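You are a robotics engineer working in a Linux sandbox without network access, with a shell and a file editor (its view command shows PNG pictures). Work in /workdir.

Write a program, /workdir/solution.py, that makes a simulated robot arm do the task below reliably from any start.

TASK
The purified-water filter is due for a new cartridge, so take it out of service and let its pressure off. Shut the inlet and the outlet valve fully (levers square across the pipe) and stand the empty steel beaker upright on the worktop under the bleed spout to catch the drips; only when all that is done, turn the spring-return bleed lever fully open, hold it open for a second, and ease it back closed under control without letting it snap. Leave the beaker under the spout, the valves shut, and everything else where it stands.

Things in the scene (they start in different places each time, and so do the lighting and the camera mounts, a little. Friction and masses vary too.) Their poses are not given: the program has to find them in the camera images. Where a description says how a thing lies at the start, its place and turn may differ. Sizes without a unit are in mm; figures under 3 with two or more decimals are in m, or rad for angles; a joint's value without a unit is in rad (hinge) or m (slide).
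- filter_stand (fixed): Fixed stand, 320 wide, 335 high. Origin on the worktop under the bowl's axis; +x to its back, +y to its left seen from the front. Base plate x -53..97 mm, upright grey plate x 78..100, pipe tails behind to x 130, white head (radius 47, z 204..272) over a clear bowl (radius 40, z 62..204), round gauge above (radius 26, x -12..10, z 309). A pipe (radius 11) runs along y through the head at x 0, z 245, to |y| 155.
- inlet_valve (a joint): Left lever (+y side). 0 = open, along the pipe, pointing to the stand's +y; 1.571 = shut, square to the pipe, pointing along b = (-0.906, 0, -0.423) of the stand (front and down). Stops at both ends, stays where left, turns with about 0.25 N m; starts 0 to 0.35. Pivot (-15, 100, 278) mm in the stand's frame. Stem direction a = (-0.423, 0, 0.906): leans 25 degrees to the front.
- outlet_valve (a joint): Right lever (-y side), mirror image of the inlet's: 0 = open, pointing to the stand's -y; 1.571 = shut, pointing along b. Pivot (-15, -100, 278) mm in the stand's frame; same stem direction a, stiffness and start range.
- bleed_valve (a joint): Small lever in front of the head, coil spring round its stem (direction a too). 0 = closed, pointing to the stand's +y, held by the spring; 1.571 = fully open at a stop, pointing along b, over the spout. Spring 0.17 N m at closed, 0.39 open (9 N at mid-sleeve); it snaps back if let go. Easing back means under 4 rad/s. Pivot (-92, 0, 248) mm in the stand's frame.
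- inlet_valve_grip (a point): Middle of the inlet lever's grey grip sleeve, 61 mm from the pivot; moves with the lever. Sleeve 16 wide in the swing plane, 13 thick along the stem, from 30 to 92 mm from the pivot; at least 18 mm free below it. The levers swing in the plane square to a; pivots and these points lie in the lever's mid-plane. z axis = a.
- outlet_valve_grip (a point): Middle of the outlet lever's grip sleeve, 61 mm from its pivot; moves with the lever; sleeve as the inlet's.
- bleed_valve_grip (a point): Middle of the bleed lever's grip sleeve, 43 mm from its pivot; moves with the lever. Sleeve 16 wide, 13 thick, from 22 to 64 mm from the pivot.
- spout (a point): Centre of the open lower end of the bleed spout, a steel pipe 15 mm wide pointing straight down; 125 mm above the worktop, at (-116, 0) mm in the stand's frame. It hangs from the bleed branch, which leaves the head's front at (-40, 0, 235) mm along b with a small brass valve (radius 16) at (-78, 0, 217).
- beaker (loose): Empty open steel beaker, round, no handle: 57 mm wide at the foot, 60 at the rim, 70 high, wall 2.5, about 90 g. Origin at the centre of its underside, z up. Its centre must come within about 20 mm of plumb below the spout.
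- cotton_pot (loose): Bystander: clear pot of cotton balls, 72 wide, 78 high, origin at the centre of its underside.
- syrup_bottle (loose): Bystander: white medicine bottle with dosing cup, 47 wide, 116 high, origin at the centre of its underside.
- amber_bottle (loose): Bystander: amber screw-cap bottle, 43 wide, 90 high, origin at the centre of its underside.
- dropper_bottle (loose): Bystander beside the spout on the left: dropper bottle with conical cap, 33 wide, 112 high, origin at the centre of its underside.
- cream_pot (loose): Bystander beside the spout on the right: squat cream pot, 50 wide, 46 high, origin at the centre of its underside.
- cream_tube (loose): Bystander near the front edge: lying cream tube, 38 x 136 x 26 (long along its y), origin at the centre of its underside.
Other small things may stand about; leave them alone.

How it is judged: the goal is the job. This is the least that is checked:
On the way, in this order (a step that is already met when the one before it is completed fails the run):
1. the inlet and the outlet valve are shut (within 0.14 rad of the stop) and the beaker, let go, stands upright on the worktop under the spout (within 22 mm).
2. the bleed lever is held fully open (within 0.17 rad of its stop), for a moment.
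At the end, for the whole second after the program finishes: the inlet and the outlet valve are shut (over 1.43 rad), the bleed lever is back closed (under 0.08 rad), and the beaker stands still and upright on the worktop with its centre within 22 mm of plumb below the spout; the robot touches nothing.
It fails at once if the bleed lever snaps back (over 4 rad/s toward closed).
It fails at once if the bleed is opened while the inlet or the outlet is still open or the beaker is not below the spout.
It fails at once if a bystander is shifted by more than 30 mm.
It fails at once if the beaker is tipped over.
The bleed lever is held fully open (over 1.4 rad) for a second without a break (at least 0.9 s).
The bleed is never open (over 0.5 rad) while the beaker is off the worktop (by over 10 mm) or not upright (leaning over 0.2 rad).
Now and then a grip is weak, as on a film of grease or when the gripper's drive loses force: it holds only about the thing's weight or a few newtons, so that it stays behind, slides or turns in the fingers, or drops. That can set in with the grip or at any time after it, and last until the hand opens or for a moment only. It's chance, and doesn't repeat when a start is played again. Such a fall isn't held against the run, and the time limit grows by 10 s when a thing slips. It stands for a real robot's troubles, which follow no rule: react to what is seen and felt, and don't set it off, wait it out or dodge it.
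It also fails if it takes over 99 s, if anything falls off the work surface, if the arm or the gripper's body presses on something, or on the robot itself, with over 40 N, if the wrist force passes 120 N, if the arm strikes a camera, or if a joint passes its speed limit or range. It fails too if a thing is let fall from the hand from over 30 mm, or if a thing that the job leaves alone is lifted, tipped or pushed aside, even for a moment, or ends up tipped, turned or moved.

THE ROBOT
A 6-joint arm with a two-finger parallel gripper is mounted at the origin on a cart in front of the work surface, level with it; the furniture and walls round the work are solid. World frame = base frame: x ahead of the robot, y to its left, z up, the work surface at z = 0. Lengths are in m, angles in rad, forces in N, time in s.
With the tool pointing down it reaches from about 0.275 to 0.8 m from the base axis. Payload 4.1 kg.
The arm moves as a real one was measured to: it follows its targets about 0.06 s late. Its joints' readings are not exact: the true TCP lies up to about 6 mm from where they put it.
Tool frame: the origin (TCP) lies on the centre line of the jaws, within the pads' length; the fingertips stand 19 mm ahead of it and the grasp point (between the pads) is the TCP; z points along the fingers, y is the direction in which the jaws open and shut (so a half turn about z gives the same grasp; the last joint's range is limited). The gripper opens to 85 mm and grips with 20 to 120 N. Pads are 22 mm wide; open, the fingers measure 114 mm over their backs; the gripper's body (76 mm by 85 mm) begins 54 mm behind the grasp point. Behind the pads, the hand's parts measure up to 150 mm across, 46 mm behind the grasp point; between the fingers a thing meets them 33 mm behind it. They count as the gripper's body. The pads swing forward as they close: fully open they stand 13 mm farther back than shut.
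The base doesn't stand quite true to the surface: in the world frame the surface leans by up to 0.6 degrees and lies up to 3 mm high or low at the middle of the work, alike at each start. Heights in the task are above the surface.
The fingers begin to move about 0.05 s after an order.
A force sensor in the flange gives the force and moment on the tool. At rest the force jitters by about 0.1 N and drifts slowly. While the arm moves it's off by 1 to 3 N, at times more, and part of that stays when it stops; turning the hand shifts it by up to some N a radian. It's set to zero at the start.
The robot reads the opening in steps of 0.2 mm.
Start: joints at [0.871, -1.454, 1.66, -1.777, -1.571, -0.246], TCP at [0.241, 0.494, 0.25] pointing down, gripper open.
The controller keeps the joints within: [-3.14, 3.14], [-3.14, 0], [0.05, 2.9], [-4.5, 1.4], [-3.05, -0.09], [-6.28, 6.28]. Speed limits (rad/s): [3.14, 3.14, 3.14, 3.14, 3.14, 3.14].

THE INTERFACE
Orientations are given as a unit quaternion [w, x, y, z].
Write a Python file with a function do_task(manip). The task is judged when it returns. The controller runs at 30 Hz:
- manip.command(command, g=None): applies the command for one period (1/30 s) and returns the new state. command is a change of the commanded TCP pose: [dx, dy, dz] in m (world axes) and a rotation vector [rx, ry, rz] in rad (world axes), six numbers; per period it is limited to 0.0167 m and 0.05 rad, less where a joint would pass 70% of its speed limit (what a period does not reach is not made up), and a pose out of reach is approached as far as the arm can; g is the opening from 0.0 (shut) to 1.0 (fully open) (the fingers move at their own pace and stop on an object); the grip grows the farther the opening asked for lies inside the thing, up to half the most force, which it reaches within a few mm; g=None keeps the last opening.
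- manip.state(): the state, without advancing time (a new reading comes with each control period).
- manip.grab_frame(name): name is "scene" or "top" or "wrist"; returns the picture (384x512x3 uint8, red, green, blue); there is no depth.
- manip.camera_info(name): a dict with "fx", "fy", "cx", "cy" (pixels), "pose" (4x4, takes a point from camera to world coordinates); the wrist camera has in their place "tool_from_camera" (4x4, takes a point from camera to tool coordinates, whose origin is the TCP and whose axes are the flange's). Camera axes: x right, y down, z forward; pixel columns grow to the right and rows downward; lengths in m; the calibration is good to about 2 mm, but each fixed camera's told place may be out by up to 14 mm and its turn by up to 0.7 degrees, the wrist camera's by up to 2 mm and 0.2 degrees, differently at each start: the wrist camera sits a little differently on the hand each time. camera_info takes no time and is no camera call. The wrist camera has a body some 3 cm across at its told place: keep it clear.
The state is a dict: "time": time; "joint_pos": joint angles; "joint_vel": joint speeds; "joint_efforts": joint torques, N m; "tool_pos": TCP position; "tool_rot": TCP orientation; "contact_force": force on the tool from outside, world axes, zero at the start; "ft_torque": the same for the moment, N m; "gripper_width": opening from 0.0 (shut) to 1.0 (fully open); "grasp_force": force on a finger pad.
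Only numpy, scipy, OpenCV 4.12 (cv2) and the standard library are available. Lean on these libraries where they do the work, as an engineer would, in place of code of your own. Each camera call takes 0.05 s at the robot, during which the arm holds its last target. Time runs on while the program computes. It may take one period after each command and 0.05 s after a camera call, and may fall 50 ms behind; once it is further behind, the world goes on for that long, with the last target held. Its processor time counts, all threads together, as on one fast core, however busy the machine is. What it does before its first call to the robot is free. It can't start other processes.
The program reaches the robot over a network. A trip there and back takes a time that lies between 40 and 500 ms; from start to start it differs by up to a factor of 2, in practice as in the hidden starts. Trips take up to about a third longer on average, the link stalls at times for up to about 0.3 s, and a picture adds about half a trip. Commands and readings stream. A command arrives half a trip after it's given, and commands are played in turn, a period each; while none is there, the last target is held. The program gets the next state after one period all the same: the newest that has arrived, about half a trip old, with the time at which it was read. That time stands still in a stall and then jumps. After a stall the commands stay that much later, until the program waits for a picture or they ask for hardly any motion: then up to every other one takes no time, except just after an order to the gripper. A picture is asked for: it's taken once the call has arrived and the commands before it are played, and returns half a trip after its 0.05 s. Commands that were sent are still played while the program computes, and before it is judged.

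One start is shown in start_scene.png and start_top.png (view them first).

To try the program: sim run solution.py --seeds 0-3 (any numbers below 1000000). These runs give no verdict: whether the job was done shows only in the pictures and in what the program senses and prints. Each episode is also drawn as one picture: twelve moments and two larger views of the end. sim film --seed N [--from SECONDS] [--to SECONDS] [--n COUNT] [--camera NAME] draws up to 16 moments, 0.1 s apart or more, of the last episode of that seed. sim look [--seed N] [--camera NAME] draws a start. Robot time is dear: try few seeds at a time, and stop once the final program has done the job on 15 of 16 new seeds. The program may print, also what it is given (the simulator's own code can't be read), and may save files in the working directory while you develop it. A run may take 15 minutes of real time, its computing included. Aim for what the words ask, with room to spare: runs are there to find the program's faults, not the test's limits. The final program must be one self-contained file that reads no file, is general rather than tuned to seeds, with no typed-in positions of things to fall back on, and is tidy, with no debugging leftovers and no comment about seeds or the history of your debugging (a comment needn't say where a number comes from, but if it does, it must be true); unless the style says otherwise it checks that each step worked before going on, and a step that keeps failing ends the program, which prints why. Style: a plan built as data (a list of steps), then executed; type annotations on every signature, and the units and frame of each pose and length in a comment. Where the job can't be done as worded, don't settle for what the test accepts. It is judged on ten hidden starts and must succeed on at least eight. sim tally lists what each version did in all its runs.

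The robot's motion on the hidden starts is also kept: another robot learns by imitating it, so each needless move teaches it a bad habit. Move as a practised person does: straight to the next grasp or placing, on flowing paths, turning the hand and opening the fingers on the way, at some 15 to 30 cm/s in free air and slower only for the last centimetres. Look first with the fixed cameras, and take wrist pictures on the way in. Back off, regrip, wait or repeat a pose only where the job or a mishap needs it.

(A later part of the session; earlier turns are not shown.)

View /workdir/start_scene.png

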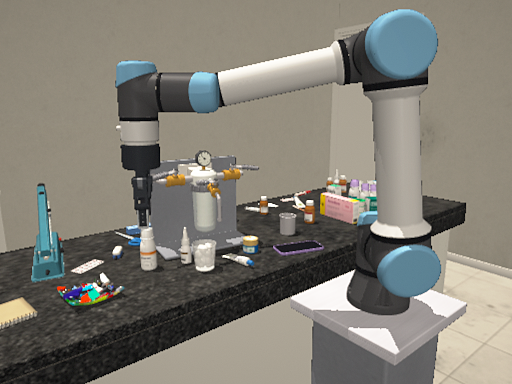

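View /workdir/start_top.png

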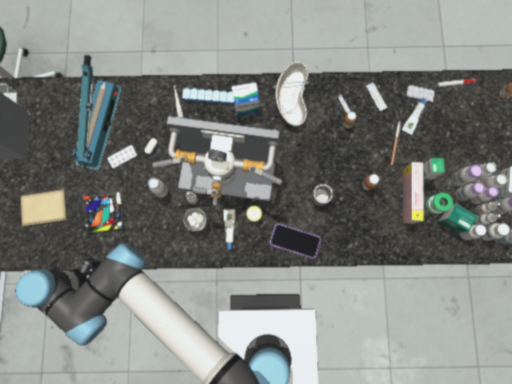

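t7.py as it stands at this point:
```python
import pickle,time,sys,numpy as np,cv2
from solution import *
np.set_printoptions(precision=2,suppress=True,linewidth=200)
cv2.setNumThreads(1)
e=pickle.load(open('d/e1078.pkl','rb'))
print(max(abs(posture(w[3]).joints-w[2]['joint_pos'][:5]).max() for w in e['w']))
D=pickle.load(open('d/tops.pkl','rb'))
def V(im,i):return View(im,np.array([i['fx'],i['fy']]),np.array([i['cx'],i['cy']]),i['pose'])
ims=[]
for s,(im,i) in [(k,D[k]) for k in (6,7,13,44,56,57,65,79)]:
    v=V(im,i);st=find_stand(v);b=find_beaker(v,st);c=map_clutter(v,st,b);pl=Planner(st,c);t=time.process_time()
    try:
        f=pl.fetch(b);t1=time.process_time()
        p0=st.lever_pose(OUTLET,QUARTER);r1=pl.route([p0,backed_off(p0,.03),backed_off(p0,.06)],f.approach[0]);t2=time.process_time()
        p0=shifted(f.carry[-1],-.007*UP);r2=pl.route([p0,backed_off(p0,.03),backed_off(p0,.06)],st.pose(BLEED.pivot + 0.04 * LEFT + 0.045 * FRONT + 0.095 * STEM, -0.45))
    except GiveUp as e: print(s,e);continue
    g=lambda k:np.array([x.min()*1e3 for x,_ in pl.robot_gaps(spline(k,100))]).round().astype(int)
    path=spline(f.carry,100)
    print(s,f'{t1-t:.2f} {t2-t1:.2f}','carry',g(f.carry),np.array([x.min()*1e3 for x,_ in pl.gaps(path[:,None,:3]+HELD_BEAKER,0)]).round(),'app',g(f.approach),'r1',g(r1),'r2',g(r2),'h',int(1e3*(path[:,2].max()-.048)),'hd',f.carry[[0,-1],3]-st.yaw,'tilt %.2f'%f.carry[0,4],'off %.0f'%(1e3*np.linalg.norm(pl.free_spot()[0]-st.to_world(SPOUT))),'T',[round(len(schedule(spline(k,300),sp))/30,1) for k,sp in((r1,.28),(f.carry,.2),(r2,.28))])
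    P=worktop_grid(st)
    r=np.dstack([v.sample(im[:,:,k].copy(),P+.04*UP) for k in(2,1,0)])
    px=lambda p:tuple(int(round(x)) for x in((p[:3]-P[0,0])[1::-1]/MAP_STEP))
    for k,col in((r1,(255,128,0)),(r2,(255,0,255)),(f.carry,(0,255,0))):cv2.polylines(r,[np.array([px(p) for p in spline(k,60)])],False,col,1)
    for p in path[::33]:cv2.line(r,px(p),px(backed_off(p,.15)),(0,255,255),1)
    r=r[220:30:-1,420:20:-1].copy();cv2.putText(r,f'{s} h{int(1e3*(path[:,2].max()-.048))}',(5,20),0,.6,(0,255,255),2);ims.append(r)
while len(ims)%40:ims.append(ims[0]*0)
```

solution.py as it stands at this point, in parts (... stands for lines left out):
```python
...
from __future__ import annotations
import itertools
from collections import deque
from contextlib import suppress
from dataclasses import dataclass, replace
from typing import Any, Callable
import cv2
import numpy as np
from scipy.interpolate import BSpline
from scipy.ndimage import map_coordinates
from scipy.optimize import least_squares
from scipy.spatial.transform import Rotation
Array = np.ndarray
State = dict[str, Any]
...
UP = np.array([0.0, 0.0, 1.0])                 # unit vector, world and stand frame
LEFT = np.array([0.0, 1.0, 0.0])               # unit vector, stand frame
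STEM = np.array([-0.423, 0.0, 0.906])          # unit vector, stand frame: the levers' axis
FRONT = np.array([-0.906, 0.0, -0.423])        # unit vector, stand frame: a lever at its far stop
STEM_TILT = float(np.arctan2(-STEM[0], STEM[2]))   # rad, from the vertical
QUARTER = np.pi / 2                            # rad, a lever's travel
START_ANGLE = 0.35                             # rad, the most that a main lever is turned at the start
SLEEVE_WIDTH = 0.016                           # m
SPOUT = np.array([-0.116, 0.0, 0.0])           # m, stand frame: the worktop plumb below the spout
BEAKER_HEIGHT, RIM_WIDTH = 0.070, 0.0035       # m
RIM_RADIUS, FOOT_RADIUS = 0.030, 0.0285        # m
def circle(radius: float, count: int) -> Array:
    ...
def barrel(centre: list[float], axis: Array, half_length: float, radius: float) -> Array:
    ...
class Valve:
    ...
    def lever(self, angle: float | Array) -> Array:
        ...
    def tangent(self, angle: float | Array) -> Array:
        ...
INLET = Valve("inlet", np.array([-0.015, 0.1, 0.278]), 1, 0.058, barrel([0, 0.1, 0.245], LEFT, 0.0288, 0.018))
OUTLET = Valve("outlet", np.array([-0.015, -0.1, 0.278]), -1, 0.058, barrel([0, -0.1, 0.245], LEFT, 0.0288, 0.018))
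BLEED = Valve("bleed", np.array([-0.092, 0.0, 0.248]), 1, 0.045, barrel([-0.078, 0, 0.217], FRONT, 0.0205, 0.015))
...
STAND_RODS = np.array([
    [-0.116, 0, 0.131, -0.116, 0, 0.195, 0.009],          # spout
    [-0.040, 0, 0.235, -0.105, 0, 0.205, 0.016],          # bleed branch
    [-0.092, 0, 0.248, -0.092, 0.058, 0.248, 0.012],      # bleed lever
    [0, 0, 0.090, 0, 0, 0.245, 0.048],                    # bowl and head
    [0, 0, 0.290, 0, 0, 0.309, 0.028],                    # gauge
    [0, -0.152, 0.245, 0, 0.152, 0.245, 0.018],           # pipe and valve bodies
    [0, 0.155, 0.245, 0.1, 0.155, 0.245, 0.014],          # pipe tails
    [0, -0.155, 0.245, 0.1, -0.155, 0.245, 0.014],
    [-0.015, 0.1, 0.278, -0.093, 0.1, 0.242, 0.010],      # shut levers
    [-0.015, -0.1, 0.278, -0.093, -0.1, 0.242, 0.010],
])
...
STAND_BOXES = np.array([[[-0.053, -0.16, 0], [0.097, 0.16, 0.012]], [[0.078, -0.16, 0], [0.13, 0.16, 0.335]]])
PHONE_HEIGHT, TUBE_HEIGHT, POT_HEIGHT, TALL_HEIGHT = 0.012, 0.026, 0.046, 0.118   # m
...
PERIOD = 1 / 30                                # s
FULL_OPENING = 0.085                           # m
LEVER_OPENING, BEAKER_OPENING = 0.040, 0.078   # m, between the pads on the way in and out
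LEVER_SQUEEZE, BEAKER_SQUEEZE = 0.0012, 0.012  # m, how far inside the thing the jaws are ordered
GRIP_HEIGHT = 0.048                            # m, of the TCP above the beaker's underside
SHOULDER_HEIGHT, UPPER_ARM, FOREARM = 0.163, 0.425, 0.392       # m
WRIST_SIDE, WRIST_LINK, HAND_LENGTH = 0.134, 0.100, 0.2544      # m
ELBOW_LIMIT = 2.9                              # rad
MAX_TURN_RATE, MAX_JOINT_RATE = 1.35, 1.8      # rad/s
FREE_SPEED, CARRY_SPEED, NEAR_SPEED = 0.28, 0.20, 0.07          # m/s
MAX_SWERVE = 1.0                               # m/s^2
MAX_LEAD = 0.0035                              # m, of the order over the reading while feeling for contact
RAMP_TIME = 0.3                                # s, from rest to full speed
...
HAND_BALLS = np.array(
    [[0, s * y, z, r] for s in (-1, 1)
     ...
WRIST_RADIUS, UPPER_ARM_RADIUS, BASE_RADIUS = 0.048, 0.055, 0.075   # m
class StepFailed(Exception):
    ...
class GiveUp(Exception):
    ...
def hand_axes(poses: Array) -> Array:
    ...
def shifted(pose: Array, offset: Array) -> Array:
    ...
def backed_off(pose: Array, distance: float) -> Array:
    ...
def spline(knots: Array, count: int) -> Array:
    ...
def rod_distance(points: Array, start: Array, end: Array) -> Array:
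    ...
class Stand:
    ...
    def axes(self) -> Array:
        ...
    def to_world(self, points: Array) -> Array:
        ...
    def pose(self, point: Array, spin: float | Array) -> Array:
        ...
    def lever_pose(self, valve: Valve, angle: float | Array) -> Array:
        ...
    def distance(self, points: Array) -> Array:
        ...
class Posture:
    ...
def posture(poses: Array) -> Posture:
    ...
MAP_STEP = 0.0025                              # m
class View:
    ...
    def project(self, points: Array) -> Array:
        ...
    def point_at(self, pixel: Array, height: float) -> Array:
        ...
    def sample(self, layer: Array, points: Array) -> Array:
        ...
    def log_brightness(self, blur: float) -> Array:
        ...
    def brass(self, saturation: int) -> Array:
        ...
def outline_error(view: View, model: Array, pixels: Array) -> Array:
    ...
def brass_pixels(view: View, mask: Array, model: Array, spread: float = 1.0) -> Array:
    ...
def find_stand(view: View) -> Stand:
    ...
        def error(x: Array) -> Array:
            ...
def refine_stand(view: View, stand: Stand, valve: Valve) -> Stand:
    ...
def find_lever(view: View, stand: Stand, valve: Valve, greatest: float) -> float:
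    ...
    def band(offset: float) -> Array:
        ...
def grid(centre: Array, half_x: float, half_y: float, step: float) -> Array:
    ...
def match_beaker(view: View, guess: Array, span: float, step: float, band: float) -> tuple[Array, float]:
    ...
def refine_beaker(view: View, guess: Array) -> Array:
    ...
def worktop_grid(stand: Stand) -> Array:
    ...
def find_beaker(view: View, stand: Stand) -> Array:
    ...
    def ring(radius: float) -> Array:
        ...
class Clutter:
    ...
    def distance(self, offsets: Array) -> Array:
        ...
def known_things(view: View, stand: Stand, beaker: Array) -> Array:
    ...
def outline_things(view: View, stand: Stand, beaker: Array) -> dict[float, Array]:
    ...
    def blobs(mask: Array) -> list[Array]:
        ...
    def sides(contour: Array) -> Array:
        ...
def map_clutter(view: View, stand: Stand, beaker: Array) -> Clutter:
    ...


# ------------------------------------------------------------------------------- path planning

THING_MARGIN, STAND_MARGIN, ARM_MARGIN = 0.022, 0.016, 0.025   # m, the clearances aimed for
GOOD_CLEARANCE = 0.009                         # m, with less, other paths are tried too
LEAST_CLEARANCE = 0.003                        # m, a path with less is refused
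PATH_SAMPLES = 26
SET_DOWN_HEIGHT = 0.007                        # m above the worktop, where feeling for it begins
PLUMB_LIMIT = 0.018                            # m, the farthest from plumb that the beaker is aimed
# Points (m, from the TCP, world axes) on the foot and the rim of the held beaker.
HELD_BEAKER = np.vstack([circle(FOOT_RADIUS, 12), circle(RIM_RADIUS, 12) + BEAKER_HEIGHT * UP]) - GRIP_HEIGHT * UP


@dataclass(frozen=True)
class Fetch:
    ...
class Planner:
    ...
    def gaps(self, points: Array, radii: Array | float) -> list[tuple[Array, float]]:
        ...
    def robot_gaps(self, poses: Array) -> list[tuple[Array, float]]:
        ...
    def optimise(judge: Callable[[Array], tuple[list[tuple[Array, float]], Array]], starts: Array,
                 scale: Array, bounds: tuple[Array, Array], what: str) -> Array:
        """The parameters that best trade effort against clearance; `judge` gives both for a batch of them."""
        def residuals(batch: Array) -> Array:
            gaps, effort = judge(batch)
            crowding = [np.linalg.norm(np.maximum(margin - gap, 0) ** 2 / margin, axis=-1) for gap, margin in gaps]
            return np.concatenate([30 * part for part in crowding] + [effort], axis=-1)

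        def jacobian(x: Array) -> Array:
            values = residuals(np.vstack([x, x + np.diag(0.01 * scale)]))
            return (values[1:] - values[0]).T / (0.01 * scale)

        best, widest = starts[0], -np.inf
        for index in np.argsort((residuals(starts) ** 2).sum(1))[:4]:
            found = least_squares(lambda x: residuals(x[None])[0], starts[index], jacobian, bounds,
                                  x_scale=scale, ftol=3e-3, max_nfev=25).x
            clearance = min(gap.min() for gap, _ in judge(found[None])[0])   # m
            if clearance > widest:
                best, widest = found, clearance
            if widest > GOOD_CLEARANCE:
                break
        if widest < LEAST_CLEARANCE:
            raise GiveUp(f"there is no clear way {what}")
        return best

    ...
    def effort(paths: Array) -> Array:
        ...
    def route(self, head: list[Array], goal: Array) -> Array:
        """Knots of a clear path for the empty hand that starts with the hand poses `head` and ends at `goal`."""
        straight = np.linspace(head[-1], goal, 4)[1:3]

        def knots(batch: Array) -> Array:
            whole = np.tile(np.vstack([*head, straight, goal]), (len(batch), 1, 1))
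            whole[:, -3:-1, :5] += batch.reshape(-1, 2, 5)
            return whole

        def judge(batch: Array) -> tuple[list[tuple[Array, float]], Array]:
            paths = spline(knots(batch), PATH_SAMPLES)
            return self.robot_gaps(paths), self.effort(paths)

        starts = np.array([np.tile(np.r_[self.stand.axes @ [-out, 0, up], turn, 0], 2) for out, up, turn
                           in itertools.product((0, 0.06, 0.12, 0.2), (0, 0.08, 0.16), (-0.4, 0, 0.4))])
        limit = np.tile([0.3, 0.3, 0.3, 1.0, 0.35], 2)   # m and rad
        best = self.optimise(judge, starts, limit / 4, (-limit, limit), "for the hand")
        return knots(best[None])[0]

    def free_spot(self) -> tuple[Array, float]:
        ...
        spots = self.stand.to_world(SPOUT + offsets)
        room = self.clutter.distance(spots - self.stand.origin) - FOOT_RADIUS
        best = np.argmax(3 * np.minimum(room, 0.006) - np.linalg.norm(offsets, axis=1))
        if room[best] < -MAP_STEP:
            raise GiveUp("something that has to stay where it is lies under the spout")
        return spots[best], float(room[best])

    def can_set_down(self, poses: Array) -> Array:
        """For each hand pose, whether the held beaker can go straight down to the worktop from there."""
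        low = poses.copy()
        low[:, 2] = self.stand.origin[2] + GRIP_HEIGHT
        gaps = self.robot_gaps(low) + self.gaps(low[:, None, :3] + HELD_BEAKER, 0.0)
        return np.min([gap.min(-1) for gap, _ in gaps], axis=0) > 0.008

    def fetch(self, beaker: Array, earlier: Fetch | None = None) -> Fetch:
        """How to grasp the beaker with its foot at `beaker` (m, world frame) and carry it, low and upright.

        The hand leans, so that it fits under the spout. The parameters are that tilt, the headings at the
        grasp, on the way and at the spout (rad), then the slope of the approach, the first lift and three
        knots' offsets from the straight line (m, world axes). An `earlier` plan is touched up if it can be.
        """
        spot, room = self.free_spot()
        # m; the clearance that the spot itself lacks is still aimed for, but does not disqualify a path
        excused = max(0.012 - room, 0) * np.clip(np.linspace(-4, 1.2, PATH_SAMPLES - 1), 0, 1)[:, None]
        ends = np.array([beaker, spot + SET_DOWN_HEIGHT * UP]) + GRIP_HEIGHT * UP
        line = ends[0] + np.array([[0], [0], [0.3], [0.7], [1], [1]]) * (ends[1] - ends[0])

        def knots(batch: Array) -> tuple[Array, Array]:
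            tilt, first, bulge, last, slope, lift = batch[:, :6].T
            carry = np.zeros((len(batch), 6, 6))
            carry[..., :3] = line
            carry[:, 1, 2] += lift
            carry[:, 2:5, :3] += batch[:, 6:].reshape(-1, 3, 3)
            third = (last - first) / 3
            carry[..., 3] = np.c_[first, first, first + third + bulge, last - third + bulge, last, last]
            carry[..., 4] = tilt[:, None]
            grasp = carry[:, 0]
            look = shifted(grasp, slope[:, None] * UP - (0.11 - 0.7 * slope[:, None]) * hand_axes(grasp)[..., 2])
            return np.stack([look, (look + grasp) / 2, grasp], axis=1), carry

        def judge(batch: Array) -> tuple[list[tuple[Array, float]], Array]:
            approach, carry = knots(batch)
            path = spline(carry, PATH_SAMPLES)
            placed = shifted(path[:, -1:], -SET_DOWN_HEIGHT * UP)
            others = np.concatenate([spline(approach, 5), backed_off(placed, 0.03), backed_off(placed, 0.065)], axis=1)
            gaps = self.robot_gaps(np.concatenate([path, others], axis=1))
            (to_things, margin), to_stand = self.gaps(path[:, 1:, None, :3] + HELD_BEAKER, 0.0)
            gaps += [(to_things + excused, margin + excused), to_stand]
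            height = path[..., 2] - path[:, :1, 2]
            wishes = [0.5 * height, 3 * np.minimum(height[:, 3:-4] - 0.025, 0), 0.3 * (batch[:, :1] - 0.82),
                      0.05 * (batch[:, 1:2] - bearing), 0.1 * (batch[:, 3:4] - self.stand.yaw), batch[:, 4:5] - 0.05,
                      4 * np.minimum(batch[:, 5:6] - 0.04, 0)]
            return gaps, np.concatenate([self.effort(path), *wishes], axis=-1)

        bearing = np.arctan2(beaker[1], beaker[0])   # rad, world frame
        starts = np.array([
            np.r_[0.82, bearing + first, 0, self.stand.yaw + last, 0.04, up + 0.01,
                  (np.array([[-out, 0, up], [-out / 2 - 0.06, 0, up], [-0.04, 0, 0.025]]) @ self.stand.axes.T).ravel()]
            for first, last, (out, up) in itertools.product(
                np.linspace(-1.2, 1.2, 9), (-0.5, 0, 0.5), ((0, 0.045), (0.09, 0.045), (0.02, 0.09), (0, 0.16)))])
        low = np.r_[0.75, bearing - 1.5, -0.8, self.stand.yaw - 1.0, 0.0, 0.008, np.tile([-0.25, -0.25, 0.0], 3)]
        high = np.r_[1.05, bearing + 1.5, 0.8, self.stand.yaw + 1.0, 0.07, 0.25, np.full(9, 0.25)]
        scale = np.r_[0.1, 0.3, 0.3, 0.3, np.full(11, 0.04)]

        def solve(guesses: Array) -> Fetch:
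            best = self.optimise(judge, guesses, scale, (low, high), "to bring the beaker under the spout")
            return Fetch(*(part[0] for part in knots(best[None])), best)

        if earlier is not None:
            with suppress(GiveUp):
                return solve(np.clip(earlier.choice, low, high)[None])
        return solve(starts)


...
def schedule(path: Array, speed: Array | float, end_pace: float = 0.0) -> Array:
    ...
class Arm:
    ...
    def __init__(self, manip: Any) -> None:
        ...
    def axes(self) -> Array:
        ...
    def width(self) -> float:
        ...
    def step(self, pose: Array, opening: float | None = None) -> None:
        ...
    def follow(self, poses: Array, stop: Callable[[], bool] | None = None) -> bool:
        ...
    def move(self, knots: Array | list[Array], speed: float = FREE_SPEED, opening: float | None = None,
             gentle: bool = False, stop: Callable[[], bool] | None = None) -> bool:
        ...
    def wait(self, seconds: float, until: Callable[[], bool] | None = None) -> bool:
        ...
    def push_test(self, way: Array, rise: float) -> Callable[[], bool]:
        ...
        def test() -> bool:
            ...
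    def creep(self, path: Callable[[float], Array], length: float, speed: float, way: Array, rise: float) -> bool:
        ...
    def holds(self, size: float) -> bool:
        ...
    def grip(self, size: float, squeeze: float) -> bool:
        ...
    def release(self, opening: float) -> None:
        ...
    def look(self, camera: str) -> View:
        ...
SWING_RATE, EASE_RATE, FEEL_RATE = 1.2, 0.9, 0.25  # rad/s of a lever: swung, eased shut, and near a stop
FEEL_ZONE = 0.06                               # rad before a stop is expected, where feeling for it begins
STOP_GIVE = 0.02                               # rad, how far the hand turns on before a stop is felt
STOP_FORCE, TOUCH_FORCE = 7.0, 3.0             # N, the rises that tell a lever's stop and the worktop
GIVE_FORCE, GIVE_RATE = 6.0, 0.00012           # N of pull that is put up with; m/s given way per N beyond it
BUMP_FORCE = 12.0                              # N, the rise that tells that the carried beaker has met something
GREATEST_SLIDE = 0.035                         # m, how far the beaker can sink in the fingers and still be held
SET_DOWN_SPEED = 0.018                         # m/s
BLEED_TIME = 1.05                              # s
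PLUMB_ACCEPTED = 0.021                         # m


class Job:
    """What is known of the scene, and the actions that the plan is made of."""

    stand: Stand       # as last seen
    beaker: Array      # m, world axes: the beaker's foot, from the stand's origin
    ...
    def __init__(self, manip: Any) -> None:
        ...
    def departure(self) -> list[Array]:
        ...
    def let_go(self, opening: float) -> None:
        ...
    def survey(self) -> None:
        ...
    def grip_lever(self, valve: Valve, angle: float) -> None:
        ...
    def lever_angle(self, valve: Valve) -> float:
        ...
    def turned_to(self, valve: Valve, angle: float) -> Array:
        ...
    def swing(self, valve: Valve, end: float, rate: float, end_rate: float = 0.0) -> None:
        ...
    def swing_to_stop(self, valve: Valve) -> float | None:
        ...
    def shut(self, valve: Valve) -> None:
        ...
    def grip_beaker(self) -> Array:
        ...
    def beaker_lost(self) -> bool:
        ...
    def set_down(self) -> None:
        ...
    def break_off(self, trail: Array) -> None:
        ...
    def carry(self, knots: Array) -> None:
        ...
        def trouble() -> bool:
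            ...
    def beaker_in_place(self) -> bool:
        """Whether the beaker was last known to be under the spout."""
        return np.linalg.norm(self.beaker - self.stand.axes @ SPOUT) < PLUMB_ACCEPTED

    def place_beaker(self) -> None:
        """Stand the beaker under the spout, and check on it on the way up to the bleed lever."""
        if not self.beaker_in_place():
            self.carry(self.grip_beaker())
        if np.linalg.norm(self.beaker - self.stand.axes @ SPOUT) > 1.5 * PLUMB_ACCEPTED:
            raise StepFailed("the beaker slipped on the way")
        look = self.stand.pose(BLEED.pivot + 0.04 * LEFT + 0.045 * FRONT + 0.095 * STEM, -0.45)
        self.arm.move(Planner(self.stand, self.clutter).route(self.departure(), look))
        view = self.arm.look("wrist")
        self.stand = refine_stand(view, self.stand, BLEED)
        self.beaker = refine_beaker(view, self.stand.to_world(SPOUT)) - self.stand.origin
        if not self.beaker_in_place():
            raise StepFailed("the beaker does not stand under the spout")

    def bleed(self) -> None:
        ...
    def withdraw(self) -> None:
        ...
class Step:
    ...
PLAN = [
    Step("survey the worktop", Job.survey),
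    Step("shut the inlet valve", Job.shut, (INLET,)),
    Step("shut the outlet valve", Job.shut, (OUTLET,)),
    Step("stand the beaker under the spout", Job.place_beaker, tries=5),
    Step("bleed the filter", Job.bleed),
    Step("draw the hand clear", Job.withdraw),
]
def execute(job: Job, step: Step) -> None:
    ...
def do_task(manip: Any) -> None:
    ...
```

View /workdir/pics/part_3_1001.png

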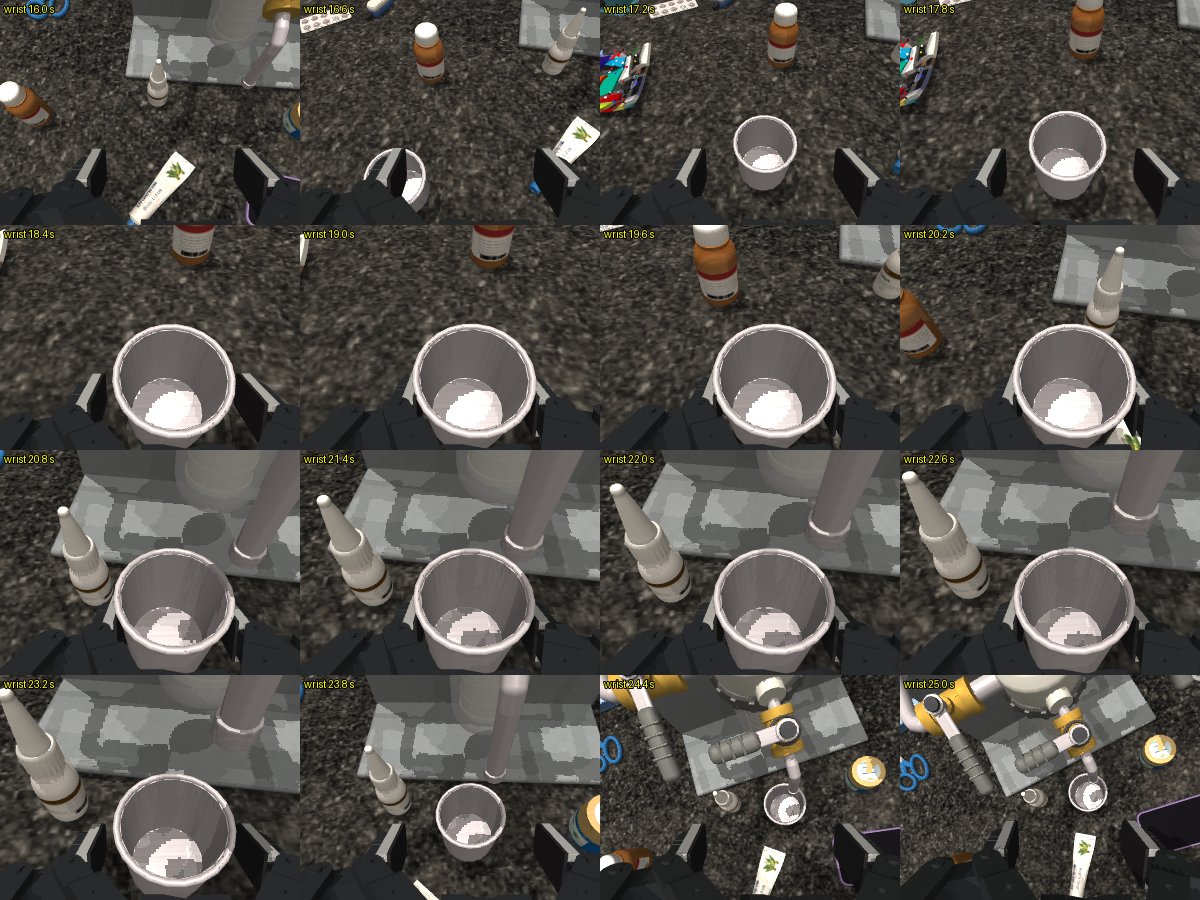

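```bash
cd /workdir; python - <<'E'
s=open('solution.py').read()
def rep(a,b):
    global s
    assert s.count(a)==1,(s.count(a),a)
    s=s.replace(a,b)
rep("PATH_SAMPLES = 26\n","CHECKED = np.r_[0:8:2, 8:92:4, 92:101]         # per cent along the carry: where its clearance is checked\n")
rep("spline(knots(batch), PATH_SAMPLES)","spline(knots(batch), 26)")
rep("np.clip(np.linspace(-4, 1.2, PATH_SAMPLES - 1), 0, 1)[:, None]","np.interp(CHECKED, [96, 99], [0, 1])[:, None]")
rep("            path = spline(carry, PATH_SAMPLES)\n","            dense = spline(carry, 101)\n            path, checked = dense[:, ::4], dense[:, CHECKED]\n")
rep("np.concatenate([path, others], axis=1)","np.concatenate([checked, others], axis=1)")
rep("path[:, 1:, None, :3] + HELD_BEAKER","checked[..., None, :3] + HELD_BEAKER")
rep('''        """Whether the beaker was last known to be under the spout."""
        return np.linalg.norm(self.beaker - self.stand.axes @ SPOUT) < PLUMB_ACCEPTED
''','''        """Whether the beaker was last known to be under the spout, about as near to plumb as there is room for."""
        plumb = self.stand.to_world(SPOUT)
        spot, _ = Planner(self.stand, self.clutter).free_spot()
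        allowed = min(np.linalg.norm(spot - plumb) + PLACING_SLACK, PLUMB_ACCEPTED)   # m
        return np.linalg.norm(self.stand.origin + self.beaker - plumb) < allowed
''')
rep('''            self.carry(self.grip_beaker())
        if np.linalg.norm(self.beaker - self.stand.axes @ SPOUT) > 1.5 * PLUMB_ACCEPTED:
            raise StepFailed("the beaker slipped on the way")
''','''            self.carry(self.grip_beaker())
            if not self.beaker_in_place():
                raise StepFailed("the beaker slipped on the way")
''')
rep("PLUMB_ACCEPTED = 0.021                         # m\n","PLACING_SLACK = 0.012                          # m, how much farther from plumb than planned the beaker may stand\nPLUMB_ACCEPTED = 0.021                         # m, and how far at the most\n")
open('solution.py','w').write(s)
E
sed -i 's/for s,(im,i) in \[(k,D\[k\]) for k in (6,7,13,44,56,57,65,79)\]:/for s,(im,i) in D.items():/' t7.py; OMP_NUM_THREADS=1 OPENBLAS_NUM_THREADS=1 python t7.py > t7.out; python - <<'E'
import re
for l in open('/workdir/t7.out'):
    m=re.findall(r'\[([^\]]*)\]',l)
    if not m: print(l.strip());continue
    v=[float(x) for k in m[:5] for x in k.split()]
    if min(v)<9 or float(l.split()[1])>1.3: print(l[:165].strip())
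E
sed -i 's/^CASES=.*/CASES={28171:(47,2,61),51975:(22,9,64)}/' inj.txt; cat solution.py rec.txt inj.txt > dev.py; sim run dev.py --seeds 0,1
```

```text
0.0016070124652900475
6 1.23 0.22 carry [16 11 20 20] [ 7. 18.] app [ 34 188  75 102] r1 [ 48  13 124  62] r2 [18 22 90 55] h 46 hd [0.35 0.39] tilt 0.92 off 1 T [2.6, 3.5, 1.4]
7 1.20 0.16 carry [ 9 12 24 39] [ 1. 30.] app [ 19 134  71  51] r1 [48 18 83 51] r2 [ 9 15 40 37] h 24 hd [0.47 0.26] tilt 0.93 off 18 T [1.9, 1.8, 1.6]
8 1.48 0.16 carry [20 14 26 23] [12.  8.] app [ 46 122  72  46] r1 [121  19  72  46] r2 [21 20 41 31] h 46 hd [-0.2  -0.17] tilt 0.90 off 0 T [1.5, 1.9, 1.6]
9 1.31 0.17 carry [18 13 95 58] [14. 12.] app [ 20 131 171 208] r1 [ 46  14 261 155] r2 [11 16 76 48] h 73 hd [0.33 0.17] tilt 0.83 off 0 T [1.6, 2.2, 1.3]
11 0.97 0.08 carry [ 17  13 141  90] [ 6. 15.] app [ 85 348 156 147] r1 [ 88  21 204 112] r2 [ 10  19 132  78] h 101 hd [0.47 0.7 ] tilt 0.91 off 5 T [2.1, 3.0, 1.5]
12 1.18 0.19 carry [11 10 91 57] [ 7. 10.] app [ 18 285  91 188] r1 [ 38  13 192 114] r2 [11 22 55 37] h 88 hd [0.29 0.84] tilt 1.05 off 10 T [2.1, 3.2, 1.6]
13 there is no clear way to bring the beaker under the spout
16 1.59 0.22 carry [ 17  12 122  72] [12. 13.] app [ 20  95 152 226] r1 [ 45  12 248 134] r2 [ 20  23 109  65] h 85 hd [0.61 0.74] tilt 0.93 off 0 T [1.6, 2.3, 1.5]
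17 1.44 0.17 carry [24 13 26 23] [18. 29.] app [ 36  98 101  61] r1 [131  14 113  67] r2 [31 16 70 45] h 36 hd [0.35 0.31] tilt 0.84 off 0 T [1.4, 1.7, 1.4]
21 1.17 0.19 carry [ 23  12 137  92] [ 6. 14.] app [ 18 109 140 152] r1 [ 38  13 218 133] r2 [ 18  23 129  77] h 76 hd [0.52 0.87] tilt 0.96 off 1 T [1.6, 2.1, 1.5]
23 1.96 0.19 carry [26 13 95 58] [16. 11.] app [ 26  87 120  78] r1 [ 71  13 131  78] r2 [22 18 83 53] h 74 hd [0.45 0.47] tilt 0.86 off 0 T [1.5, 2.1, 1.5]
26 1.56 0.17 carry [ 16  10 126  93] [15. 12.] app [ 11 162 152 164] r1 [ 49  14 238 152] r2 [ 31  13 119  80] h 88 hd [0.33 0.42] tilt 0.80 off 0 T [1.7, 2.6, 1.4]
35 3.17 0.18 carry [ 10   9 121  77] [16. 34.] app [ 10   9 122 157] r1 [ 61  13 222 145] r2 [ 19  11 114  75] h 71 hd [-1.36 -0.27] tilt 0.78 off 0 T [1.6, 1.8, 1.4
41 1.54 0.09 carry [ 17  11 109  81] [18. 32.] app [ 18  64 119 195] r1 [ 45  13 224 159] r2 [ 18  15 102  85] h 76 hd [-1.6  -0.31] tilt 0.81 off 0 T [1.8, 2.8, 1.4
43 1.42 0.15 carry [20 14 75 48] [19. 35.] app [ 42 135 120  98] r1 [ 72  20 161  98] r2 [36 17 70 45] h 24 hd [-0.26 -0.15] tilt 0.85 off 0 T [1.5, 1.8, 1.5]
44 1.24 0.18 carry [ 17  12 125  75] [ 7. 13.] app [ 22 111 137 159] r1 [ 63  13 221 125] r2 [ 10  25 105  62] h 75 hd [0.43 0.71] tilt 1.00 off 18 T [1.6, 2.1, 1.5]
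54 1.82 0.11 carry [13  9 85 52] [16. 13.] app [ 13 128 131 183] r1 [ 54  12 239 139] r2 [17 11 99 59] h 74 hd [0.24 0.05] tilt 0.78 off 0 T [1.7, 2.6, 1.4]
55 0.85 0.14 carry [ 17  13 130  96] [ 6. 13.] app [ 41  81 130 211] r1 [ 50  13 218 152] r2 [ 10  22 130  80] h 73 hd [0.44 0.65] tilt 1.03 off 14 T [1.5, 2.0, 1.5]
56 0.78 0.10 carry [18 12 25 22] [ 8. 19.] app [ 70 136  38  29] r1 [64 13 39 29] r2 [ 15  30 102  61] h 47 hd [0.87 0.42] tilt 1.04 off 0 T [2.1, 2.6, 1.5]
57 1.13 0.22 carry [18 12 43 68] [ 7. 12.] app [18 47 43 65] r1 [81 13 84 63] r2 [13 27 93 56] h 70 hd [-0.55  0.72] tilt 1.04 off 1 T [1.6, 1.9, 1.5]
58 something that has to stay where it is lies under the spout
64 1.44 0.18 carry [20 14 61 40] [18. 25.] app [ 22 251  98 118] r1 [ 43  15 155  91] r2 [33 17 64 42] h 48 hd [0.19 0.07] tilt 0.85 off 0 T [2.5, 2.7, 1.5]
65 1.24 0.17 carry [16  9 20 20] [7. 7.] app [ 24 224 125 125] r1 [ 55  15 147  76] r2 [32 17 32 26] h 55 hd [-0.29  0.38] tilt 0.86 off 0 T [2.4, 2.4, 1.4]
66 1.10 0.16 carry [ 25  12 154 115] [ 6. 15.] app [ 58 208 154 173] r1 [ 85  21 235 132] r2 [ 19  20 154  73] h 73 hd [0.59 0.87] tilt 0.92 off 6 T [1.7, 2.1, 1.5]
67 2.09 0.23 carry [ 12  12 118  74] [17. 14.] app [ 12  68 158 230] r1 [ 44  13 238 127] r2 [29 21 96 58] h 81 hd [1.4  0.83] tilt 0.90 off 0 T [1.6, 2.3, 1.5]
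68 1.47 0.09 carry [20 14 86 65] [18. 35.] app [ 59 198  81  50] r1 [113  21  81  50] r2 [27 17 92 76] h 24 hd [0.31 0.21] tilt 0.85 off 0 T [1.9, 1.6, 1.4]
69 0.53 0.11 carry [17 11 96 95] [ 7. 15.] app [ 17  13  96 155] r1 [ 50  12 196 130] r2 [ 24  15 150  69] h 72 hd [-0.85  0.89] tilt 0.84 off 9 T [1.5, 2.4, 1.5]
76 1.31 0.15 carry [19 14 28 33] [21. 35.] app [ 66 170  26  23] r1 [103  16  28  24] r2 [ 31  17 104  71] h 24 hd [-0.23 -0.02] tilt 0.85 off 0 T [1.9, 1.6, 1.4]
78 2.21 0.09 carry [18 14 23 21] [ 6. 35.] app [ 88 263 137  82] r1 [125  21 145  87] r2 [18 17 71 45] h 38 hd [-0.3  -0.26] tilt 0.85 off 0 T [1.8, 2.3, 1.5]
79 1.84 0.15 carry [14  9 21 22] [7. 5.] app [ 20 233  67 112] r1 [ 36  12 113  57] r2 [12 20 22 22] h 57 hd [-0.15 -0.72] tilt 0.99 off 9 T [2.6, 3.1, 1.8]
seed 0: ran (34.08 s, 0.79 s of it while the program computed)
  peaks (forces smoothed over 0.04 s; joint_speed as a share of its limit): {'wrist_N': 36.37, 'joint_speed': 0.56}
  printed:
    tag 28171
    0.1 find_stand (array([ 0.626, -0.058,  0.   ]), 0.117)
    3.0 refine_stand ('inlet', array([-12.9,   4. ,  -1.8]), 'z', -1.8)
    3.0 find_lever 0.23
    6.8 swing_to_stop (1.563, 15.4, 31)
    8.6 refine_stand ('outlet', array([-0.3,  0.1,  4.4]), 'z', 2.6)
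    8.6 find_lever 0.09
    12.5 swing_to_stop (1.59, 15.4, 49)
    14.3 refine_beaker (array([ 0.478, -0.299,  0.003]), array([ 8., -1.,  0.]))
    injected (47, 2, 61) 16.9
    The beaker is not held firmly or has met something: setting it down.
    17.1 set_down (array([ 0.486, -0.093,  0.067]), array([ 0.49 , -0.085,  0.064, -0.   ,  0.855,  0.   ]), 'off', array([-10.2, -17. ,  61.1]))
    17.1 break_off (array([ 0.486, -0.093,  0.067]), 57)
    17.4 carry (array([ 0.49 , -0.086,  0.065]), 64)
    stand the beaker under the spout, try 1: the beaker slipped on the way
    18.7 refine_beaker (array([ 0.491, -0.087,  0.003]), array([5. , 6.5, 0. ]))
    21.6 set_down (array([ 0.498, -0.067,  0.051]), array([ 0.498, -0.067,  0.049,  0.068,  0.865,  0.   ]), 'off', array([ 0. ,  0. , 46.6]))
    21.8 carry (array([ 0.498, -0.067,  0.05 ]), 66)
    23.6 refine_stand ('bleed', array([-0.7,  2.2, -0.9]), 'z', 1.7)
    23.6 refine_beaker (array([ 0.497, -0.066,  0.002]), array([ 0. , -0.5,  0. ]))
    28.3 swing_to_stop (1.623, 15.4, 56)
    Done: both valves are shut, the beaker is under the spout and the filter is bled.
seed 1: ran (33.56 s, 0.91 s of it while the program computed)
  peaks (forces smoothed over 0.04 s; joint_speed as a share of its limit): {'wrist_N': 24.92, 'joint_speed': 0.57}
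  printed:
    tag 51975
    0.1 find_stand (array([0.632, 0.019, 0.   ]), -0.345)
    3.2 refine_stand ('inlet', array([  8.9, -11.7,   3.1]), 'z', 3.1)
    3.2 find_lever 0.26
    7.2 swing_to_stop (1.6, 15.4, 44)
    9.0 refine_stand ('outlet', array([-2.6, -0.4, -0.3]), 'z', 2.8)
    9.0 find_lever 0.31
    12.5 swing_to_stop (1.574, 15.4, 46)
    14.8 refine_beaker (array([0.523, 0.265, 0.003]), array([-0.5,  0. ,  0. ]))
    The beaker is not held firmly or has met something: setting it down.
    injected (22, 9, 64) 16.8333
    17.1 set_down (array([0.519, 0.2  , 0.073]), array([ 0.519,  0.2  ,  0.07 , -0.131,  0.855,  0.   ]), 'off', array([-61.4, 141.2,  67.6]))
    17.1 break_off (array([0.519, 0.2  , 0.073]), 56)
    17.4 carry (array([0.519, 0.2  , 0.071]), 63)
    stand the beaker under the spout, try 1: the beaker slipped on the way
    18.4 refine_beaker (array([0.514, 0.202, 0.003]), array([-5.,  2.,  0.]))
    21.9 set_down (array([0.529, 0.046, 0.05 ]), array([ 0.529,  0.046,  0.048, -0.226,  0.857,  0.   ]), 'off', array([-0. ,  0. , 45.1]))
    22.1 carry (array([0.529, 0.046, 0.049]), 61)
    23.7 refine_stand ('bleed', array([1.1, 1.9, 1. ]), 'z', 3.9)
    23.7 refine_beaker (array([0.529, 0.048, 0.004]), array([-1.,  0.,  0.]))
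    28.1 swing_to_stop (1.629, 15.4, 54)
    Done: both valves are shut, the beaker is under the spout and the filter is bled.
seed 0 drawn, picture: /workdir/pics/film_29_0.png
seed 1 drawn, picture: /workdir/pics/film_29_1.png
2 run
```

```bash
cd /workdir; python - <<'E'
s=open('solution.py').read()
def rep(a,b):
    global s
    assert s.count(a)==1,(s.count(a),a)
    s=s.replace(a,b)
rep('''    def can_set_down(''','''    def way_in(self, spot: Array) -> Array:
        """The offset (m, stand frame) from `spot` (m, world frame) from which to enter: the front, if it is free."""
        turns = np.linspace(-1.8, 1.8, 13)   # rad from the stand's front
        offsets = np.c_[-0.04 * np.cos(turns), 0.04 * np.sin(turns), np.full(len(turns), 0.02)]
        room = self.clutter.distance(spot - self.stand.origin + offsets * [1, 1, 0] @ self.stand.axes.T) - FOOT_RADIUS
        return offsets[np.argmax(np.minimum(room, 0.012) - 0.002 * np.abs(turns))]

    def can_set_down(''')
rep("        starts = np.array([\n            np.r_[0.82,","        entry = self.way_in(spot)\n        starts = np.array([\n            np.r_[0.82,")
rep("[-0.04, 0, 0.025]])","entry])")
open('solution.py','w').write(s)
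E
cat > sum7.py <<'E'
import re
for l in open('/workdir/t7.out'):
    m=re.findall(r'\[([^\]]*)\]',l)
    if not m: print(l.strip());continue
    v=[float(x) for k in m[:5] for x in k.split()]
    if min(v)<9 or float(l.split()[1])>1.6: print(l[:175].strip())
E
python - <<'E'
import pickle,glob
D=pickle.load(open('/workdir/d/tops.pkl','rb'))
for f in glob.glob('/workdir/d/r*.pkl'):
    p=pickle.load(open(f,'rb'))['pics'][0];D[f.split('/')[-1][:-4]]=(p[1],p[2])
pickle.dump(D,open('/workdir/d/tops.pkl','wb'))
E
OMP_NUM_THREADS=1 OPENBLAS_NUM_THREADS=1 python t7.py > t7.out; python sum7.py; awk 'length>120{print "long: "FNR}' solution.py
```

```text
0.0016070124652900475
6 0.55 0.09 carry [16 10 21 20] [ 7. 18.] app [ 38 175  79 100] r1 [ 53  12 124  62] r2 [ 18  21 104  62] h 47 hd [0.43 0.44] tilt 0.90 off 1 T [2.6, 3.5, 1.4]
7 0.44 0.07 carry [ 9 12 23 39] [ 1. 30.] app [ 20 134  71  51] r1 [48 18 82 51] r2 [ 9 16 40 37] h 24 hd [0.47 0.26] tilt 0.93 off 18 T [1.9, 1.8, 1.6]
11 0.53 0.07 carry [ 17  12 131  88] [ 6. 18.] app [ 86 347 148 147] r1 [ 86  21 201 111] r2 [ 10  22 124  74] h 136 hd [0.46 0.69] tilt 0.95 off 5 T [2.1, 3.1, 1.5]
12 0.60 0.09 carry [12  9 91 61] [ 7. 12.] app [ 18 285  91 188] r1 [ 38  13 193 114] r2 [12 20 63 41] h 91 hd [0.29 0.89] tilt 1.05 off 10 T [2.1, 3.2, 1.6]
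13 4.91 0.42 carry [14  7 74 47] [8. 5.] app [ 14  11 129 176] r1 [ 89  10 236 129] r2 [ 10   9 158  95] h 90 hd [1.11 0.88] tilt 0.79 off 5 T [2.2, 3.0, 1.5]
16 1.68 0.13 carry [ 18  12 111  66] [12. 15.] app [ 20  95 141 224] r1 [ 43  13 233 134] r2 [17 26 95 57] h 79 hd [0.6 0.7] tilt 0.98 off 0 T [1.6, 2.3, 1.5]
21 0.95 0.09 carry [ 23  12 140  93] [ 6. 13.] app [ 19 114 150 171] r1 [ 41  14 230 137] r2 [ 18  23 131  78] h 74 hd [0.66 0.87] tilt 0.94 off 1 T [1.6, 2.1, 1.5]
35 2.47 0.17 carry [ 10   9 121  77] [17. 34.] app [ 10   9 122 157] r1 [ 61  13 222 145] r2 [ 19  11 114  75] h 71 hd [-1.36 -0.27] tilt 0.78 off 0 T [1.6, 1.8, 1.4]
44 0.98 0.16 carry [17 13 83 52] [ 7. 15.] app [ 26 108 147 150] r1 [ 72  13 219 125] r2 [10 17 77 48] h 36 hd [0.35 0.52] tilt 0.93 off 18 T [1.6, 2.2, 1.4]
54 2.99 0.11 carry [14  9 88 54] [16. 13.] app [ 14 128 132 183] r1 [ 54  12 240 139] r2 [ 17  11 100  60] h 79 hd [0.24 0.05] tilt 0.78 off 0 T [1.7, 2.6, 1.4]
55 1.11 0.18 carry [ 17  13 128  97] [ 6. 13.] app [ 41  82 128 213] r1 [ 50  13 216 152] r2 [ 10  23 128  80] h 72 hd [0.45 0.65] tilt 1.04 off 14 T [1.5, 2.0, 1.5]
56 0.52 0.10 carry [18 13 25 22] [ 8. 19.] app [ 70 136  43  31] r1 [66 13 45 32] r2 [ 15  28 115  68] h 47 hd [0.87 0.47] tilt 1.01 off 0 T [2.1, 2.6, 1.4]
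57 0.64 0.14 carry [18 12 73 88] [ 7. 13.] app [18 51 73 75] r1 [ 78  13 125  75] r2 [ 20  22 128  71] h 72 hd [-0.55  0.86] tilt 0.93 off 1 T [1.5, 1.9, 1.5]
58 something that has to stay where it is lies under the spout
65 0.68 0.08 carry [19 12 24 22] [ 7. 19.] app [ 88 171  27  23] r1 [72 15 27 23] r2 [23 28 45 32] h 47 hd [1.1  0.67] tilt 1.05 off 0 T [2.1, 2.6, 1.6]
66 0.44 0.08 carry [ 19  12 135  81] [ 6. 17.] app [ 71 205 158 137] r1 [103  21 218 125] r2 [ 18  17 129  72] h 36 hd [0.34 0.6 ] tilt 0.90 off 6 T [1.7, 2.1, 1.4]
69 0.52 0.11 carry [17 11 96 91] [ 7. 16.] app [ 17  13  96 155] r1 [ 50  12 197 130] r2 [ 24  15 156  69] h 78 hd [-0.85  0.94] tilt 0.84 off 9 T [1.5, 2.4, 1.5]
70 there is no clear way to bring the beaker under the spout
78 0.86 0.08 carry [17 14 28 24] [ 6. 35.] app [ 86 260 124  74] r1 [125  21 129  77] r2 [16 17 72 46] h 33 hd [-0.38 -0.31] tilt 0.85 off 0 T [1.8, 2.3, 1.5]
79 1.16 0.10 carry [14 11 24 22] [7. 7.] app [ 41 168  75  57] r1 [88 13 78 49] r2 [16 19 26 23] h 59 hd [0.85 0.22] tilt 0.95 off 9 T [2.4, 2.9, 1.5]
r3081 there is no clear way to bring the beaker under the spout
r99008 0.52 0.07 carry [15 10 48 48] [-1. 30.] app [ 45 121  88  70] r1 [104  15 112  67] r2 [10 14 34 31] h 24 hd [0.23 0.11] tilt 0.88 off 18 T [1.9, 1.7, 1.6]
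r36158 0.79 0.12 carry [18 12 23 21] [ 6. 17.] app [ 37 108  66  57] r1 [73 12 66 42] r2 [19 27 62 41] h 47 hd [1.09 0.47] tilt 1.04 off 6 T [2.4, 3.0, 1.5]
r58992 0.51 0.15 carry [15 10 20 20] [ 7. 19.] app [ 39 169  70  84] r1 [ 49  13 100  51] r2 [17 21 93 56] h 59 hd [0.5  0.39] tilt 0.94 off 6 T [2.6, 3.6, 1.4]
r40882 0.64 0.10 carry [11 10 93 57] [ 8. 11.] app [ 17 283  93 182] r1 [ 40  13 196 110] r2 [11 20 54 37] h 89 hd [0.29 0.88] tilt 1.05 off 11 T [2.1, 3.2, 1.6]
```

```bash
cd /workdir; python - <<'E'
s=open('solution.py').read()
def rep(a,b):
    global s
    assert s.count(a)==1,(s.count(a),a)
    s=s.replace(a,b)
rep('''        for index in np.argsort((residuals(starts) ** 2).sum(1))[:4]:
            found = least_squares(lambda x: residuals(x[None])[0], starts[index], jacobian, bounds,
                                  x_scale=scale, ftol=3e-3, max_nfev=25).x
''','''        queue = starts[np.argsort((residuals(starts) ** 2).sum(1))]
        for attempt in range(14):
            found = least_squares(lambda x: residuals(x[None])[0], queue[0], jacobian, bounds,
                                  x_scale=scale, ftol=3e-3, max_nfev=25).x
''')
rep('''            if widest > GOOD_CLEARANCE:
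                break
''','''            queue = queue[np.linalg.norm((queue - queue[0]) / scale, axis=1) > 2]   # like starts end alike
            if widest > (GOOD_CLEARANCE if attempt < 4 else 2 * LEAST_CLEARANCE) or not len(queue):
                break
''')
open('solution.py','w').write(s)
E
OMP_NUM_THREADS=1 OPENBLAS_NUM_THREADS=1 python t7.py > t7.out; python sum7.py
```

```text
0.0016070124652900475
6 0.99 0.19 carry [16 10 21 20] [ 7. 18.] app [ 38 175  79 100] r1 [ 53  12 124  62] r2 [ 18  21 104  62] h 47 hd [0.43 0.44] tilt 0.90 off 1 T [2.6, 3.5, 1.4]
7 0.93 0.14 carry [ 9 12 23 39] [ 1. 30.] app [ 20 134  71  51] r1 [48 18 82 51] r2 [ 9 16 40 37] h 24 hd [0.47 0.26] tilt 0.93 off 18 T [1.9, 1.8, 1.6]
11 0.73 0.08 carry [ 17  12 131  88] [ 6. 18.] app [ 86 347 148 147] r1 [ 86  21 201 111] r2 [ 10  22 124  74] h 136 hd [0.46 0.69] tilt 0.95 off 5 T [2.1, 3.1, 1.5]
12 0.59 0.09 carry [12  9 91 61] [ 7. 12.] app [ 18 285  91 188] r1 [ 38  13 193 114] r2 [12 20 63 41] h 91 hd [0.29 0.89] tilt 1.05 off 10 T [2.1, 3.2, 1.6]
13 3.72 0.21 carry [14  8 71 45] [8. 7.] app [ 14  11 129 176] r1 [ 89  10 236 129] r2 [ 10   9 169  97] h 94 hd [1.11 0.99] tilt 0.79 off 5 T [2.2, 3.0, 1.6]
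21 0.70 0.11 carry [ 23  12 140  93] [ 6. 13.] app [ 19 114 150 171] r1 [ 41  14 230 137] r2 [ 18  23 131  78] h 74 hd [0.66 0.87] tilt 0.94 off 1 T [1.6, 2.1, 1.5]
35 2.46 0.15 carry [ 10   9 122  78] [17. 30.] app [ 10   9 122 156] r1 [ 62  14 221 145] r2 [ 20  11 115  75] h 71 hd [-1.36 -0.25] tilt 0.78 off 0 T [1.6, 1.8, 1.4]
44 0.53 0.09 carry [17 13 83 52] [ 7. 15.] app [ 26 108 147 150] r1 [ 72  13 219 125] r2 [10 17 77 48] h 36 hd [0.35 0.52] tilt 0.93 off 18 T [1.6, 2.2, 1.4]
54 3.76 0.12 carry [14  9 88 54] [16. 13.] app [ 14 128 132 183] r1 [ 54  12 240 139] r2 [ 17  11 100  60] h 79 hd [0.24 0.05] tilt 0.78 off 0 T [1.7, 2.6, 1.4]
55 0.82 0.09 carry [ 17  13 128  97] [ 6. 13.] app [ 41  82 128 213] r1 [ 50  13 216 152] r2 [ 10  23 128  80] h 72 hd [0.45 0.65] tilt 1.04 off 14 T [1.5, 2.0, 1.5]
56 0.57 0.11 carry [18 13 25 22] [ 8. 19.] app [ 70 136  43  31] r1 [66 13 45 32] r2 [ 15  28 115  68] h 47 hd [0.87 0.47] tilt 1.01 off 0 T [2.1, 2.6, 1.4]
57 0.71 0.15 carry [18 12 73 88] [ 7. 13.] app [18 51 73 75] r1 [ 78  13 125  75] r2 [ 20  22 128  71] h 72 hd [-0.55  0.86] tilt 0.93 off 1 T [1.5, 1.9, 1.5]
58 something that has to stay where it is lies under the spout
65 0.67 0.09 carry [19 12 24 22] [ 7. 19.] app [ 88 171  27  23] r1 [72 15 27 23] r2 [23 28 45 32] h 47 hd [1.1  0.67] tilt 1.05 off 0 T [2.1, 2.6, 1.6]
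66 0.47 0.08 carry [ 19  12 135  81] [ 6. 17.] app [ 71 205 158 137] r1 [103  21 218 125] r2 [ 18  17 129  72] h 36 hd [0.34 0.6 ] tilt 0.90 off 6 T [1.7, 2.1, 1.4]
69 0.58 0.11 carry [17 11 96 91] [ 7. 16.] app [ 17  13  96 155] r1 [ 50  12 197 130] r2 [ 24  15 156  69] h 78 hd [-0.85  0.94] tilt 0.84 off 9 T [1.5, 2.4, 1.5]
70 2.02 0.26 carry [16 10 21 20] [17. 15.] app [ 20  93 131 205] r1 [ 70  13 237 118] r2 [19 14 55 37] h 57 hd [-0.86 -0.3 ] tilt 0.80 off 0 T [2.3, 2.7, 1.5]
78 0.94 0.08 carry [17 14 28 24] [ 6. 35.] app [ 86 260 124  74] r1 [125  21 129  77] r2 [16 17 72 46] h 33 hd [-0.38 -0.31] tilt 0.85 off 0 T [1.8, 2.3, 1.5]
79 0.72 0.11 carry [14 11 24 22] [7. 7.] app [ 41 168  75  57] r1 [88 13 78 49] r2 [16 19 26 23] h 59 hd [0.85 0.22] tilt 0.95 off 9 T [2.4, 2.9, 1.5]
r3081 3.93 0.28 carry [12  6 76 48] [7. 7.] app [ 12  10 127 184] r1 [ 90  10 238 130] r2 [ 10   7 169  96] h 89 hd [1.1 1. ] tilt 0.80 off 12 T [2.2, 3.1, 1.6]
r99008 0.56 0.08 carry [15 10 48 48] [-1. 30.] app [ 45 121  88  70] r1 [104  15 112  67] r2 [10 14 34 31] h 24 hd [0.23 0.11] tilt 0.88 off 18 T [1.9, 1.7, 1.6]
r36158 0.64 0.13 carry [18 12 23 21] [ 6. 17.] app [ 37 108  66  57] r1 [73 12 66 42] r2 [19 27 62 41] h 47 hd [1.09 0.47] tilt 1.04 off 6 T [2.4, 3.0, 1.5]
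r58992 0.56 0.11 carry [15 10 20 20] [ 7. 19.] app [ 39 169  70  84] r1 [ 49  13 100  51] r2 [17 21 93 56] h 59 hd [0.5  0.39] tilt 0.94 off 6 T [2.6, 3.6, 1.4]
r40882 1.03 0.16 carry [11 10 93 57] [ 8. 11.] app [ 17 283  93 182] r1 [ 40  13 196 110] r2 [11 20 54 37] h 89 hd [0.29 0.88] tilt 1.05 off 11 T [2.1, 3.2, 1.6]
```

```bash
cd /workdir; python - <<'E'
s=open('solution.py').read()
a="            return self.robot_gaps(paths), self.effort(paths)\n"
assert a in s
s=s.replace(a,"            return self.robot_gaps(paths[:, 2:]), self.effort(paths)   # where it starts is not a choice\n")
open('solution.py','w').write(s)
E
md5sum solution.py; sim run solution.py --seeds 2000-2003; sim run solution.py --seeds 2004-2007
```

```text
333dd0b3729104a926fdff3b9d4d927b  solution.py
seed 2000: ran (33.18 s, 0.78 s of it while the program computed)
  peaks (forces smoothed over 0.04 s; joint_speed as a share of its limit): {'wrist_N': 27.71, 'joint_speed': 0.57}
  printed:
    Done: both valves are shut, the beaker is under the spout and the filter is bled.
seed 2001: ran (32.12 s, 0.78 s of it while the program computed)
  peaks (forces smoothed over 0.04 s; joint_speed as a share of its limit): {'wrist_N': 25.17, 'joint_speed': 0.56}
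  printed:
    Done: both valves are shut, the beaker is under the spout and the filter is bled.
seed 2002: ran (31.12 s, 0.57 s of it while the program computed)
  peaks (forces smoothed over 0.04 s; joint_speed as a share of its limit): {'wrist_N': 26.64, 'joint_speed': 0.57}
  printed:
    Done: both valves are shut, the beaker is under the spout and the filter is bled.
seed 2003: ran (32.53 s, 0.72 s of it while the program computed)
  peaks (forces smoothed over 0.04 s; joint_speed as a share of its limit): {'wrist_N': 22.62, 'joint_speed': 0.57}
  printed:
    Done: both valves are shut, the beaker is under the spout and the filter is bled.
seed 2000 drawn, picture: /workdir/pics/film_33_2000.png
seed 2001 drawn, picture: /workdir/pics/film_33_2001.png
seed 2002 drawn, picture: /workdir/pics/film_33_2002.png
seed 2003 drawn, picture: /workdir/pics/film_33_2003.png
4 run
seed 2004: ran (31.89 s, 0.56 s of it while the program computed)
  peaks (forces smoothed over 0.04 s; joint_speed as a share of its limit): {'wrist_N': 24.26, 'joint_speed': 0.56}
  printed:
    Done: both valves are shut, the beaker is under the spout and the filter is bled.
seed 2005: ran (32.86 s, 0.39 s of it while the program computed)
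  peaks (forces smoothed over 0.04 s; joint_speed as a share of its limit): {'wrist_N': 31.82, 'joint_speed': 0.57}
  printed:
    Done: both valves are shut, the beaker is under the spout and the filter is bled.
seed 2006: ran (32.35 s, 0.57 s of it while the program computed)
  peaks (forces smoothed over 0.04 s; joint_speed as a share of its limit): {'wrist_N': 31.92, 'joint_speed': 0.57}
  printed:
    Done: both valves are shut, the beaker is under the spout and the filter is bled.
seed 2007: ran (31.94 s, 0.72 s of it while the program computed)
  peaks (forces smoothed over 0.04 s; joint_speed as a share of its limit): {'wrist_N': 27.87, 'joint_speed': 0.57}
  printed:
    Done: both valves are shut, the beaker is under the spout and the filter is bled.
seed 2004 drawn, picture: /workdir/pics/film_37_2004.png
seed 2005 drawn, picture: /workdir/pics/film_37_2005.png
seed 2006 drawn, picture: /workdir/pics/film_37_2006.png
seed 2007 drawn, picture: /workdir/pics/film_37_2007.png
4 run
```

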